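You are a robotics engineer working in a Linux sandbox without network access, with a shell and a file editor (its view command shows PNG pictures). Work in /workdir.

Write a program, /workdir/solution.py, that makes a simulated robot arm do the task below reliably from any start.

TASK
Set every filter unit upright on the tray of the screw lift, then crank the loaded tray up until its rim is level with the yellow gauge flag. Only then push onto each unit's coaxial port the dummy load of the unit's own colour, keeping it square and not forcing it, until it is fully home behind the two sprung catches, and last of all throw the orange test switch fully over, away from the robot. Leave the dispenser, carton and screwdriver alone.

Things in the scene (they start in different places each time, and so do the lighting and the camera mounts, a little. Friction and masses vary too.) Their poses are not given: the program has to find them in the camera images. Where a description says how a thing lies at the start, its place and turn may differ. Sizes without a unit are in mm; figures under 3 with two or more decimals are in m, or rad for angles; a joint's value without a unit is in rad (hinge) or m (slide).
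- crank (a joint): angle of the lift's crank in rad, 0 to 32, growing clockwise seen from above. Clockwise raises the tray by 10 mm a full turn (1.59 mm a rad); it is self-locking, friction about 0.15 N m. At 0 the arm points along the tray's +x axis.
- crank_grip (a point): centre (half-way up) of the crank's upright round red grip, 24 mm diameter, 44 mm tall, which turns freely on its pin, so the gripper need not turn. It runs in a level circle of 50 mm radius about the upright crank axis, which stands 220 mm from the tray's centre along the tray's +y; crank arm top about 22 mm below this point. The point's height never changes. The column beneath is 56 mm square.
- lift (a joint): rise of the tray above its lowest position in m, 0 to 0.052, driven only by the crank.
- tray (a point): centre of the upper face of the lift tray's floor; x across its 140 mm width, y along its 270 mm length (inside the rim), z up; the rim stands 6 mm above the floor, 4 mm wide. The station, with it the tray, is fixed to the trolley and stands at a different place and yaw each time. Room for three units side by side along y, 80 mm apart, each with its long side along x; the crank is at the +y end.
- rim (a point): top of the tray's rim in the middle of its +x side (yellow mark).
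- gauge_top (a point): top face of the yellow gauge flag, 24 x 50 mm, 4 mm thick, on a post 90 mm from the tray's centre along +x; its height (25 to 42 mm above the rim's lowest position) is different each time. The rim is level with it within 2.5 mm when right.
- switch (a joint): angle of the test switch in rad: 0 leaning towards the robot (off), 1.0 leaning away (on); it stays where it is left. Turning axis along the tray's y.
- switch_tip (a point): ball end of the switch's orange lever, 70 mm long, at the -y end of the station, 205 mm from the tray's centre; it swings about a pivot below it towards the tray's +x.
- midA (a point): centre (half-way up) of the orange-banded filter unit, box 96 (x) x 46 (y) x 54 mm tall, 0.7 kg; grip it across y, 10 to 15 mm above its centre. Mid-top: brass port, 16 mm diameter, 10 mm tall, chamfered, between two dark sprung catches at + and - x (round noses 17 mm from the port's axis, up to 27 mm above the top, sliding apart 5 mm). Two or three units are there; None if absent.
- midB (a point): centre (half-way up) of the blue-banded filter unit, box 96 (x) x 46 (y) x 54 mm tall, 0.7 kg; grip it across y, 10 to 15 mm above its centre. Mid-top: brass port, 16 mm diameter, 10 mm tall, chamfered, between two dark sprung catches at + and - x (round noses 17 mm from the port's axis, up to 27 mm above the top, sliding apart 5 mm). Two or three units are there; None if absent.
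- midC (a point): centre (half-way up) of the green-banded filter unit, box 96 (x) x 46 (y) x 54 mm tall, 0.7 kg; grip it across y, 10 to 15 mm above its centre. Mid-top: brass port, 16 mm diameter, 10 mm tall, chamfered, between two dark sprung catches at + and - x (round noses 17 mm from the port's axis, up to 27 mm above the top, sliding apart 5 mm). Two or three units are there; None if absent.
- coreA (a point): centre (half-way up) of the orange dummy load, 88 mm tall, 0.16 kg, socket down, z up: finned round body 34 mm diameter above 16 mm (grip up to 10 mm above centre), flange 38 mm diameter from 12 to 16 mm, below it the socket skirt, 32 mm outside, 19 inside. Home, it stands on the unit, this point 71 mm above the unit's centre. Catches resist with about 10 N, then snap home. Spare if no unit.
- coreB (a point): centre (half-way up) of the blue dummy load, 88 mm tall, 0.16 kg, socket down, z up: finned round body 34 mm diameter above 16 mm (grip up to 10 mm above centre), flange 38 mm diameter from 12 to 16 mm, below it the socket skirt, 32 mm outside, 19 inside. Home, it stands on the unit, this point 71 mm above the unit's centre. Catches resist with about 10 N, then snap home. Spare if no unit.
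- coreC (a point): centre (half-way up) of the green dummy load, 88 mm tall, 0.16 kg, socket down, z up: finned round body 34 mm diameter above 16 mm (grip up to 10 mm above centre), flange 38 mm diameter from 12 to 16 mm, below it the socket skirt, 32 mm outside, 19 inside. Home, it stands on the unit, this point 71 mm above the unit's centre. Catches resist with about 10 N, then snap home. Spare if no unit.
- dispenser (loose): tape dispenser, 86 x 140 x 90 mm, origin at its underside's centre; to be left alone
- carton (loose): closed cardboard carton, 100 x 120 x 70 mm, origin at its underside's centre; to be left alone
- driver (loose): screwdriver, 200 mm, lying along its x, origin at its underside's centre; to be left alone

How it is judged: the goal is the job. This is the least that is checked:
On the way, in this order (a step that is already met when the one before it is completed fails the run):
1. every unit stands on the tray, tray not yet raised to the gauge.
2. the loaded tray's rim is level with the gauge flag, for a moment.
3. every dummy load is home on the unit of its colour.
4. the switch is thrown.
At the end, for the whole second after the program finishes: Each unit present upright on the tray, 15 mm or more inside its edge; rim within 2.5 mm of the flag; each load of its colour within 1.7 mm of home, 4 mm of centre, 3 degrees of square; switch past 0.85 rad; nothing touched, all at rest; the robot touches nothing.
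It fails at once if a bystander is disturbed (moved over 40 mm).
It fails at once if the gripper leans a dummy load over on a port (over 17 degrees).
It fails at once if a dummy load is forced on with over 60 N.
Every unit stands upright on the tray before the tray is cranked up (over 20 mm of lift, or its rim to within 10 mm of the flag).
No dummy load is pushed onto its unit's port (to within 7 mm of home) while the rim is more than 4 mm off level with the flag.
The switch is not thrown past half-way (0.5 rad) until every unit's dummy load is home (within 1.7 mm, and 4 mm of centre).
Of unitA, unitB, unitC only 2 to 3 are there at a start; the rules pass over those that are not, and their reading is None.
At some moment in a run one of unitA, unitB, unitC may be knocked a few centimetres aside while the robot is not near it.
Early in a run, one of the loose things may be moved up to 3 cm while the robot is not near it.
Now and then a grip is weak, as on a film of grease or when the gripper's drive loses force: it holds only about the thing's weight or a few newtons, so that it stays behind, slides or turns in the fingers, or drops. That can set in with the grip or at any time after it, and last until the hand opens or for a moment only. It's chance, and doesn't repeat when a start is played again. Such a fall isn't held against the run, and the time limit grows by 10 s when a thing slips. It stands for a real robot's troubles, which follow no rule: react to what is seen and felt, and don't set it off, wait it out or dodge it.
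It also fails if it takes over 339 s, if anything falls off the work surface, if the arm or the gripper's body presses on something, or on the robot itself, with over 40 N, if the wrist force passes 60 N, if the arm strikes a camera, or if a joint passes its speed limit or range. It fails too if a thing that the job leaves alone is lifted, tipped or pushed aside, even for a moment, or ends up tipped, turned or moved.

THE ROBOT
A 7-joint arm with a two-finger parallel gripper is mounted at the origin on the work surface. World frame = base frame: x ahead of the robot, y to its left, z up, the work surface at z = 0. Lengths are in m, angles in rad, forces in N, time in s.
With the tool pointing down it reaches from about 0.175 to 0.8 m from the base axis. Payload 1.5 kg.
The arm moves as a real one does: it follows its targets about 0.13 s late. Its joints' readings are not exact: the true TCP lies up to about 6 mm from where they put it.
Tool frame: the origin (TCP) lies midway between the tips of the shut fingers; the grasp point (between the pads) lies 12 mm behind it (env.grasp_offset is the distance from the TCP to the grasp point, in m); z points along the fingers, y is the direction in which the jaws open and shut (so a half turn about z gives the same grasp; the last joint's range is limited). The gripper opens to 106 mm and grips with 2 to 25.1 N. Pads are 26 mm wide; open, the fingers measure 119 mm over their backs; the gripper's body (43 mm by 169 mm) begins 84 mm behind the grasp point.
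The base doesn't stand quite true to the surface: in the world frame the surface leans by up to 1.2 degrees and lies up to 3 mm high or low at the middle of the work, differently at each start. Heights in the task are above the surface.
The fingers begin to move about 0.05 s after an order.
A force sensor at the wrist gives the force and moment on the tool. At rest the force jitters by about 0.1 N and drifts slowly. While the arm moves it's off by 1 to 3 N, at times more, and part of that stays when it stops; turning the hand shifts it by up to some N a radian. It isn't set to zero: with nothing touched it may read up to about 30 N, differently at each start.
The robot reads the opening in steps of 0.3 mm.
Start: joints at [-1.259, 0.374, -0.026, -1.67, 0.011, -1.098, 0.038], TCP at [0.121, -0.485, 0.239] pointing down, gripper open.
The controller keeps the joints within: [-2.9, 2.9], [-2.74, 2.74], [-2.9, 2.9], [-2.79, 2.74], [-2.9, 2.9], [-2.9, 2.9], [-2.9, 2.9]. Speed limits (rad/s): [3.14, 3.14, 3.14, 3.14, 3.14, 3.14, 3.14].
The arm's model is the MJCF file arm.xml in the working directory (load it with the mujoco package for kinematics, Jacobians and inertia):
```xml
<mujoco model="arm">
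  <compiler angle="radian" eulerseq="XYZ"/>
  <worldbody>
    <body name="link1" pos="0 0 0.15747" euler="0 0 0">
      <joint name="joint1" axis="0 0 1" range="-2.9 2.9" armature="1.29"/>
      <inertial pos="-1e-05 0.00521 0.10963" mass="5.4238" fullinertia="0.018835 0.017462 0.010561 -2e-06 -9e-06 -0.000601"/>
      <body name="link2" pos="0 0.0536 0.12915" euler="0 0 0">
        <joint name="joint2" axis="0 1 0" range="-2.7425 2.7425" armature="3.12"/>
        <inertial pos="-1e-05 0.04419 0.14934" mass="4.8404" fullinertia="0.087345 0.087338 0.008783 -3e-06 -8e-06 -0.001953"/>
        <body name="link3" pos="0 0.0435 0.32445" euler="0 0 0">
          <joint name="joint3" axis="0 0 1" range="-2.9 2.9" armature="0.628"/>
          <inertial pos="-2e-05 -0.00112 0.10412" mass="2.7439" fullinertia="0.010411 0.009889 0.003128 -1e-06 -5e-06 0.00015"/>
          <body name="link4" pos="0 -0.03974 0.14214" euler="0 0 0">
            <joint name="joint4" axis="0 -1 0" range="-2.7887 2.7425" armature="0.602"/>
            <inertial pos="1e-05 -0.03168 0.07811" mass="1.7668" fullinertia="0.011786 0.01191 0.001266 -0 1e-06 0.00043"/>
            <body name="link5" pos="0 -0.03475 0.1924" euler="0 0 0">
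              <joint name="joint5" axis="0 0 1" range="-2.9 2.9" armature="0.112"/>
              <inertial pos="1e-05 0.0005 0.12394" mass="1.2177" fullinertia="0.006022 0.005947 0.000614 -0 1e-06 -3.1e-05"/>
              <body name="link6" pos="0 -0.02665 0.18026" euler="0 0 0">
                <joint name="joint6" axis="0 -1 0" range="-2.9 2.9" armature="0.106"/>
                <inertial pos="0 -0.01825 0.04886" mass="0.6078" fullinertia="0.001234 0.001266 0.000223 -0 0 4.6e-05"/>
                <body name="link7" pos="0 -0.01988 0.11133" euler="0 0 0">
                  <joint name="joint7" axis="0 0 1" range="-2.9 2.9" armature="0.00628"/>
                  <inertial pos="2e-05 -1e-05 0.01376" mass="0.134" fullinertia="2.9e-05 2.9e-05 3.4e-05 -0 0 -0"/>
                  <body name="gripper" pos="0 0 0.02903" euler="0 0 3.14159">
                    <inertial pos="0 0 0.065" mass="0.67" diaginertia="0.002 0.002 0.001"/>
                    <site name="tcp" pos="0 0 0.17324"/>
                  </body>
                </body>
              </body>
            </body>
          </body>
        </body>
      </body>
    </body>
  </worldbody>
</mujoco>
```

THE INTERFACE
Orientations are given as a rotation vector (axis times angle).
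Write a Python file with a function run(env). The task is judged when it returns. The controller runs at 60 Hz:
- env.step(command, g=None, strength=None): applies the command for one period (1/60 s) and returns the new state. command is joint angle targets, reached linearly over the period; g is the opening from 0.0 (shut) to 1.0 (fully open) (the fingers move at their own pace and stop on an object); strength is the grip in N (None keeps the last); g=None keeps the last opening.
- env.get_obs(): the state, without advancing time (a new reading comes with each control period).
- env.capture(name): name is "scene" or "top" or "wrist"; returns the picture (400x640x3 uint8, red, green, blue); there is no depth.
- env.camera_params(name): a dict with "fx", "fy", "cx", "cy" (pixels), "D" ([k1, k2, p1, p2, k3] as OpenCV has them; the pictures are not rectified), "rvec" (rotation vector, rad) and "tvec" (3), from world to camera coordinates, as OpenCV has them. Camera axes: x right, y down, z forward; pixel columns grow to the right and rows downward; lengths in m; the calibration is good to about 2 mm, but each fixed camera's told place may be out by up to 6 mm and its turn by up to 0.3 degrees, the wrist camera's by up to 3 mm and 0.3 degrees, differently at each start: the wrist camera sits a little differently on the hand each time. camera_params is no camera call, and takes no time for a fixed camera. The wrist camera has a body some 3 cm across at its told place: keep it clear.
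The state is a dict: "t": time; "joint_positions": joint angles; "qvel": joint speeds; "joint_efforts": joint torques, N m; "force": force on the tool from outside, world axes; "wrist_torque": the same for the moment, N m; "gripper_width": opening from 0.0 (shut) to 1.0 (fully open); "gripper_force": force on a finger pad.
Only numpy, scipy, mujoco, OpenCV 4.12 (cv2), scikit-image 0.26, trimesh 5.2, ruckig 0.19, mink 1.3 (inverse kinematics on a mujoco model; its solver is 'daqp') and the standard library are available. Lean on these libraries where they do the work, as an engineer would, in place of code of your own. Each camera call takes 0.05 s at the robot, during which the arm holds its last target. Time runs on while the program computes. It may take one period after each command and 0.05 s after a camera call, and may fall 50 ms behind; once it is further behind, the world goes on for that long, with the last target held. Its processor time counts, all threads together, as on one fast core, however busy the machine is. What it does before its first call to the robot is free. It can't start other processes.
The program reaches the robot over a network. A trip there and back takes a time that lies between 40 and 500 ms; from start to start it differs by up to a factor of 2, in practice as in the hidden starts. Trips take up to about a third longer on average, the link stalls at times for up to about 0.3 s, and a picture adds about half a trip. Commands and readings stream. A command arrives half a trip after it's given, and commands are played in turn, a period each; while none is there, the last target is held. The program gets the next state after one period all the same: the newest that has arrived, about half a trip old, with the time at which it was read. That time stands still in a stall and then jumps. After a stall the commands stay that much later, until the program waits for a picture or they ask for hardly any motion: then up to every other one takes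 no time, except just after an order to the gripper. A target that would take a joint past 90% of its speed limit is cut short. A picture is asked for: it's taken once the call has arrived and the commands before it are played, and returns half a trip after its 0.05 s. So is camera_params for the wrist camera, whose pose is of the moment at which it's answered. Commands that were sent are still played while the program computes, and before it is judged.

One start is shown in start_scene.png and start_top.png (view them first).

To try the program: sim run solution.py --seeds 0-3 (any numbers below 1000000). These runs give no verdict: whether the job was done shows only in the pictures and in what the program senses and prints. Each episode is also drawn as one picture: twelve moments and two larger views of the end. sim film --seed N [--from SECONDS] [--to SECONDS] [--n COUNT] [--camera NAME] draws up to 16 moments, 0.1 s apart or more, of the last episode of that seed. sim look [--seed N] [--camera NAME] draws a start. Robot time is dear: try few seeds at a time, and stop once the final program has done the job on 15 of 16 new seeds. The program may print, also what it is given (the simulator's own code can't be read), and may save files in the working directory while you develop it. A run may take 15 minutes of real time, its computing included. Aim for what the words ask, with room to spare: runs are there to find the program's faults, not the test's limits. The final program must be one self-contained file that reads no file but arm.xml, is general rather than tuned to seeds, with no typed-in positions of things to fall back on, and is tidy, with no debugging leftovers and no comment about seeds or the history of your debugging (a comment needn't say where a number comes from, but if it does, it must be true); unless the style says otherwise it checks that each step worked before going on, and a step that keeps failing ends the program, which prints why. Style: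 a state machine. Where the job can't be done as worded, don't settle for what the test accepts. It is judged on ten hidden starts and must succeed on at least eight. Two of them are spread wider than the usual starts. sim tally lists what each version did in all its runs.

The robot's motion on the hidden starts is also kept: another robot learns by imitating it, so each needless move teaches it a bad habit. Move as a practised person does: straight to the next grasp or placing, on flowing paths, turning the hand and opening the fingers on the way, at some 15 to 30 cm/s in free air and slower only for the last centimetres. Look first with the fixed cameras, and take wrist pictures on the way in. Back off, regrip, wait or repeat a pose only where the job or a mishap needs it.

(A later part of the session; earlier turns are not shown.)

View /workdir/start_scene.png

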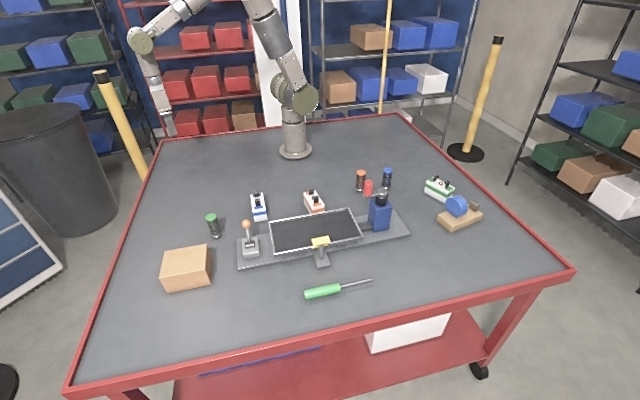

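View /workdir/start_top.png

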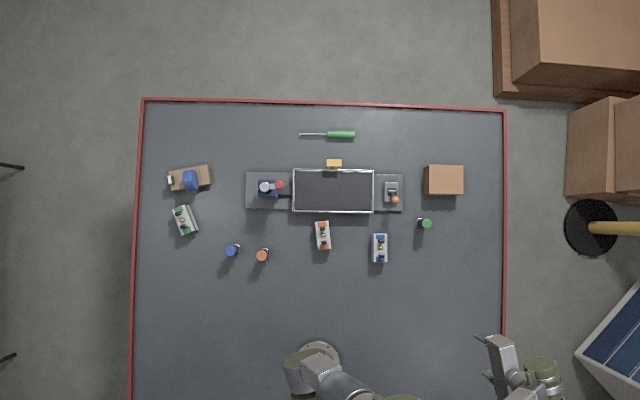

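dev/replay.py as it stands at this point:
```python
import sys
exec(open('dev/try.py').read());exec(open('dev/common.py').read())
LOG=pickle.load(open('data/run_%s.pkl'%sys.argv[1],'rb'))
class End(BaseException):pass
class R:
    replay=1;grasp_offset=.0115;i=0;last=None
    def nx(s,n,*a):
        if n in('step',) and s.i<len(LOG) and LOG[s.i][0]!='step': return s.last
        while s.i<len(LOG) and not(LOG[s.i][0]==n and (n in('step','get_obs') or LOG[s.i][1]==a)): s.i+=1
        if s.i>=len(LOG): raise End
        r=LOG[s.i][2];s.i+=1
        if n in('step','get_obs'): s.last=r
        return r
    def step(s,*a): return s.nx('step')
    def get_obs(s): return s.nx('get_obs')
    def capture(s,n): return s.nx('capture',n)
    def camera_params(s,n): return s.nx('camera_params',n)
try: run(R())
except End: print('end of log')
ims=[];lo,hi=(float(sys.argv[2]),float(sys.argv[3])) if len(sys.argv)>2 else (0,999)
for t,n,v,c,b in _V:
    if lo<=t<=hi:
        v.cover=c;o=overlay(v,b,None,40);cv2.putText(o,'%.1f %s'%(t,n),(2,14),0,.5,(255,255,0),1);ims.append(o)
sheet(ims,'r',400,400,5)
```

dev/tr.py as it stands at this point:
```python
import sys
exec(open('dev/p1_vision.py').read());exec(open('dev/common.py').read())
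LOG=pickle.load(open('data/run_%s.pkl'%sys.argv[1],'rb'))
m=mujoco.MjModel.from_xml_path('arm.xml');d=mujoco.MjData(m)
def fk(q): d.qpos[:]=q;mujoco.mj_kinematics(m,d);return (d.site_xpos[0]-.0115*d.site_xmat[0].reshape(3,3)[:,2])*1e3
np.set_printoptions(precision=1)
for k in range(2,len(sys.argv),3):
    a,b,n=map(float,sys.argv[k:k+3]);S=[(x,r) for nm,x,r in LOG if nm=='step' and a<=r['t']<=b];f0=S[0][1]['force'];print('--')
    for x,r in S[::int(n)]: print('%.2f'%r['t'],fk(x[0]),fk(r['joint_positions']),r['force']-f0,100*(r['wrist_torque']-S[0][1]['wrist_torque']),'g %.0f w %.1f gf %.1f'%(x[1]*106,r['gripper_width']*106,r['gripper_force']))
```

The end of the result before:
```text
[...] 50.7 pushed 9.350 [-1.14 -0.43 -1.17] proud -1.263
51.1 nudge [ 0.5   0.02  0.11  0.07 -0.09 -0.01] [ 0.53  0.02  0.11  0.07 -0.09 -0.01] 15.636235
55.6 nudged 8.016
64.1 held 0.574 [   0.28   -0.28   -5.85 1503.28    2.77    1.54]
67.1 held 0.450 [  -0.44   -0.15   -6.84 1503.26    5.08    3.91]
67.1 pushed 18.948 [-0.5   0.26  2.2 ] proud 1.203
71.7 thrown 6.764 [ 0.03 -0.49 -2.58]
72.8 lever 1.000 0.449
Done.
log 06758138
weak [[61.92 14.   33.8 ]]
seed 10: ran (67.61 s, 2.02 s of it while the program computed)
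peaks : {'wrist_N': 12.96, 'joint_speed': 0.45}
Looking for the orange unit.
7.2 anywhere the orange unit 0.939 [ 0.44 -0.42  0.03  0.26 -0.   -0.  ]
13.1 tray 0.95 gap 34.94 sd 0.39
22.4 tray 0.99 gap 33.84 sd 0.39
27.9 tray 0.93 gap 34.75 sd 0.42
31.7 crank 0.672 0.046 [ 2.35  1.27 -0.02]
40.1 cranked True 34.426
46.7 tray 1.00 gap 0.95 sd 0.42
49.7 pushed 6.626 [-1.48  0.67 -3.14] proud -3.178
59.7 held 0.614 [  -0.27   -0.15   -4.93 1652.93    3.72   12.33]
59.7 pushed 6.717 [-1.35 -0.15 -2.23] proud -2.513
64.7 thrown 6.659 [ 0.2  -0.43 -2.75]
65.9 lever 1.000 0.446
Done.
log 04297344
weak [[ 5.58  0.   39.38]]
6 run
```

```bash
cd /workdir; python dev/replay.py 00237089 | awk '$1>21 && $1<40 || $1>56 && $1<66' | cut -c1-140;  python dev/tr.py 06758138 65.7 67.3 5; python dev/replay.py 06758138 > /dev/null 20 68; ls pics | grep _9.png
```

View /workdir/pics/r.png

```text
 21.7 held 0.776 [  -0.54   -0.26  -12.28 3140.29   -6.52    0.73]
 21.7 confirm the orange unit 0.818 [ 2.6  25.74  1.13] [ 4.83 11.37 27.26 37.89 -0.36  0.69]
 21.7 confirm the green unit 0.763 [ 4.3  32.94  0.02] [    8.57   -53.77    27.15 -3118.52     2.56    -0.13]
 21.7 tray 0.902 [626.6   61.86  47.26  68.22   1.77  -6.74] 32.077 [1.38 1.87 0.66 0.45]
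 23.4 lowered 3.885 [ 0.32 -0.07 -1.46]
 23.7 placed [   0.33   73.91   25.54 3141.11    0.61    0.36]
 25.2 confirm the orange unit 0.952 [-1.5  -0.99 -1.03] [ 2.96 10.7  25.58 23.26  0.33  0.21]
 25.2 confirm the blue unit 0.730 [ 0.31 -0.3  -0.91] [   0.62   73.6    24.63 3140.09   -0.4     0.2 ]
 25.2 confirm the green unit 0.950 [-1.82 -0.71 -1.3 ] [    6.4    -54.14    25.42 -3117.01     0.16    -2.04]
 26.4 confirm the orange unit 0.902 [-0.19 -0.37 -0.43] [ 2.75 10.34 25.15 24.53 -0.2  -1.14]
 26.4 confirm the blue unit 0.914 [-0.23 -0.6   0.23] [   0.34   73.02   24.86 3138.97   -0.76   -1.72]
 26.4 confirm the green unit 0.948 [-0.29 -0.23 -0.44] [    6.1    -54.34    24.97 -3117.47    -1.34    -0.27]
 26.4 grasp [ 0.64  0.01  0.09  0.09  0.   -0.01] 0.008032907
 28.4 width 45.889 24.985
 29.7 held 0.657 [  -0.55   -0.08  -12.8  3140.62   -3.01   -0.18]
 29.7 confirm the orange unit 0.890 [-0.04  1.75  0.32] [ 2.83 12.09 25.48 23.93  0.29  2.07]
 29.7 confirm the blue unit 0.709 [0.07 1.36 0.55] [   0.5    74.37   25.42 3138.     -0.07    0.46]
 29.7 tray 0.989 [624.51  62.55  45.49  70.26   2.79  -8.91] 31.867 [2.21 2.07 0.89 0.69]
 30.9 lowered 3.572 [ 0.53 -0.   -0.51]
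 31.1 placed [   0.54  -86.     26.49 3141.45    0.44   -0.25]
 32.8 confirm the orange unit 0.972 [ 0.27 -1.66  0.22] [ 5.    9.5  27.48 19.43  1.06  0.32]
 32.8 confirm the blue unit 0.736 [ 0.24 -1.09 -0.78] [   2.83   72.37   26.56 3136.98   -0.14    0.32]
 32.8 confirm the green unit 0.685 [0.63 1.52 6.49] [   1.25  -84.58   32.99 3140.52   -0.36    1.62]
 34.1 scene the orange unit 0.485 [ 0. -0.  0.] [5.32 1.71 0.  ]
 34.1 scene the blue unit 0.485 [ 0.  0. -0.] [5.32 1.71 0.  ]
 34.1 scene the green unit 0.566 [ 8.97 -2.    0.  ] [5.32 1.71 0.  ]
 34.1 strayed the green unit 0.566 [ 8.97 -2.    0.  ]
 36.4 confirm the orange unit 0.963 [-0.71  0.53 -1.37] [ 4.34 10.09 26.11 20.38  0.61  2.45]
 36.4 confirm the blue unit 0.835 [-0.67  0.14 -0.4 ] [   2.17   72.56   26.16 3134.64   -0.68   -1.83]
 36.4 confirm the green unit 0.922 [-9.36  0.15 -7.21] [   0.75  -86.34   25.77 3141.24   -0.72   -0.3 ]
 38.0 scene the orange unit 0.488 [ 0. -0.  0.] [5.32 1.71 0.  ]
 38.0 scene the blue unit 0.484 [ 0. -0.  0.] [5.32 1.71 0.  ]
 38.0 scene the green unit 0.556 [ 0. -0.  0.] [5.32 1.71 0.  ]
 38.7 crank 0.667 0.044 [ 1.62 -0.83 -1.78]
 56.8 held 0.808 [  -1.68   -0.56   -9.29 1500.33    3.88   24.79]
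 56.8 pushed 6.471 [-0.8   0.54 -2.25] proud -2.979
 59.1 confirm the orange load 0.877 [ 1.65 -0.18 -0.82] [-149.93  -51.72  -33.95  -66.75    0.2     1.24]
 59.1 grasp [ 0.48 -0.    0.05 -1.5  -0.01 -0.  ] 0.018139303
 60.0 scene the orange unit 0.625 [0. 0. 0.] [5.36 1.64 0.  ]
 60.0 scene the blue unit 0.498 [ 0. -0.  0.] [5.36 1.64 0.  ]
 60.0 scene the green unit 0.624 [ 0. -0.  0.] [5.36 1.64 0.  ]
 60.4 width 33.486 24.999
 62.8 held 0.887 [  -0.43   -0.21   -4.83 1503.95    2.53    9.73]
 62.8 confirm the orange unit 0.944 [0.59 0.51 1.01] [ 5.53 11.47 28.58 24.01 -0.19 -0.22]
 62.8 confirm the green unit 0.942 [ 0.76  0.48 -1.01] [    2.11   -84.89    26.76 -3140.44     0.11    -0.03]
--
65.70 [597.9 -71.6 196. ] [599.5 -71.9 202.7] [0. 0. 0.] [0. 0. 0.] g 0 w 33.5 gf 25.0
65.78 [597.6 -71.6 194.2] [599.8 -72.1 201.4] [ 1.3 -0.2  0.3] [-3.7 -9.6  1. ] g 0 w 33.5 gf 25.0
65.87 [597.6 -71.6 192.4] [598.9 -72.1 198.4] [ 0.8 -0.9 -3.1] [-11.4 -21.4   1.3] g 0 w 33.5 gf 25.0
65.95 [597.5 -71.6 190.6] [598.5 -71.9 196. ] [ 1.7 -0.4 -3. ] [-10.5 -30.    1.4] g 0 w 33.5 gf 25.0
66.03 [597.5 -71.6 188.8] [598.5 -71.8 194.3] [ 2.1  0.4 -4.4] [ -5.7 -31.3   2.4] g 0 w 33.5 gf 25.0
66.03 [597.5 -71.6 187. ] [598.5 -71.8 194.3] [ 2.1  0.4 -4.4] [ -5.7 -31.3   2.4] g 0 w 33.5 gf 25.0
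66.20 [597.5 -71.7 185.2] [598.5 -71.3 190.4] [ 2.8  0.5 -3.8] [ -0.8 -43.7   3.4] g 0 w 33.5 gf 25.0
66.28 [597.5 -71.7 184.1] [598.5 -71.3 190.4] [ 2.3  0.3 -2.5] [  6.1 -44.    2.8] g 0 w 33.5 gf 25.0
66.37 [597.5 -71.7 183.9] [598.6 -71.5 190.2] [1.2 0.9 2. ] [ 17.1 -24.9   1.3] g 0 w 33.5 gf 25.0
66.45 [597.5 -71.7 183.9] [598.8 -71.7 190. ] [0.5 1.4 7. ] [32.5  3.1 -3.9] g 0 w 33.5 gf 25.0
66.53 [597.5 -71.7 183.9] [598.8 -71.8 189.9] [-0.   2.1 11.1] [41.8 29.5 -6.8] g 0 w 33.5 gf 25.0
66.62 [597.5 -71.7 183.9] [598.9 -71.9 189.9] [-0.5  2.4 12.8] [45.3 42.1 -8.2] g 0 w 33.5 gf 25.0
66.71 [597.5 -71.7 183.9] [599.  -72.  189.8] [-0.8  2.2 13.1] [43.7 45.8 -7.2] g 0 w 33.5 gf 25.0
66.78 [597.5 -71.6 189.8] [599.  -72.  189.8] [-1.   2.2 13.5] [45.4 47.6 -8.7] g 0 w 33.5 gf 25.0
67.28 [597.5 -71.6 189.8] [598.7 -71.6 190.1] [3.  1.2 1.2] [ 21.9 -54.6   0.5] g 45 w 33.5 gf 25.0
film_29_9.png
```

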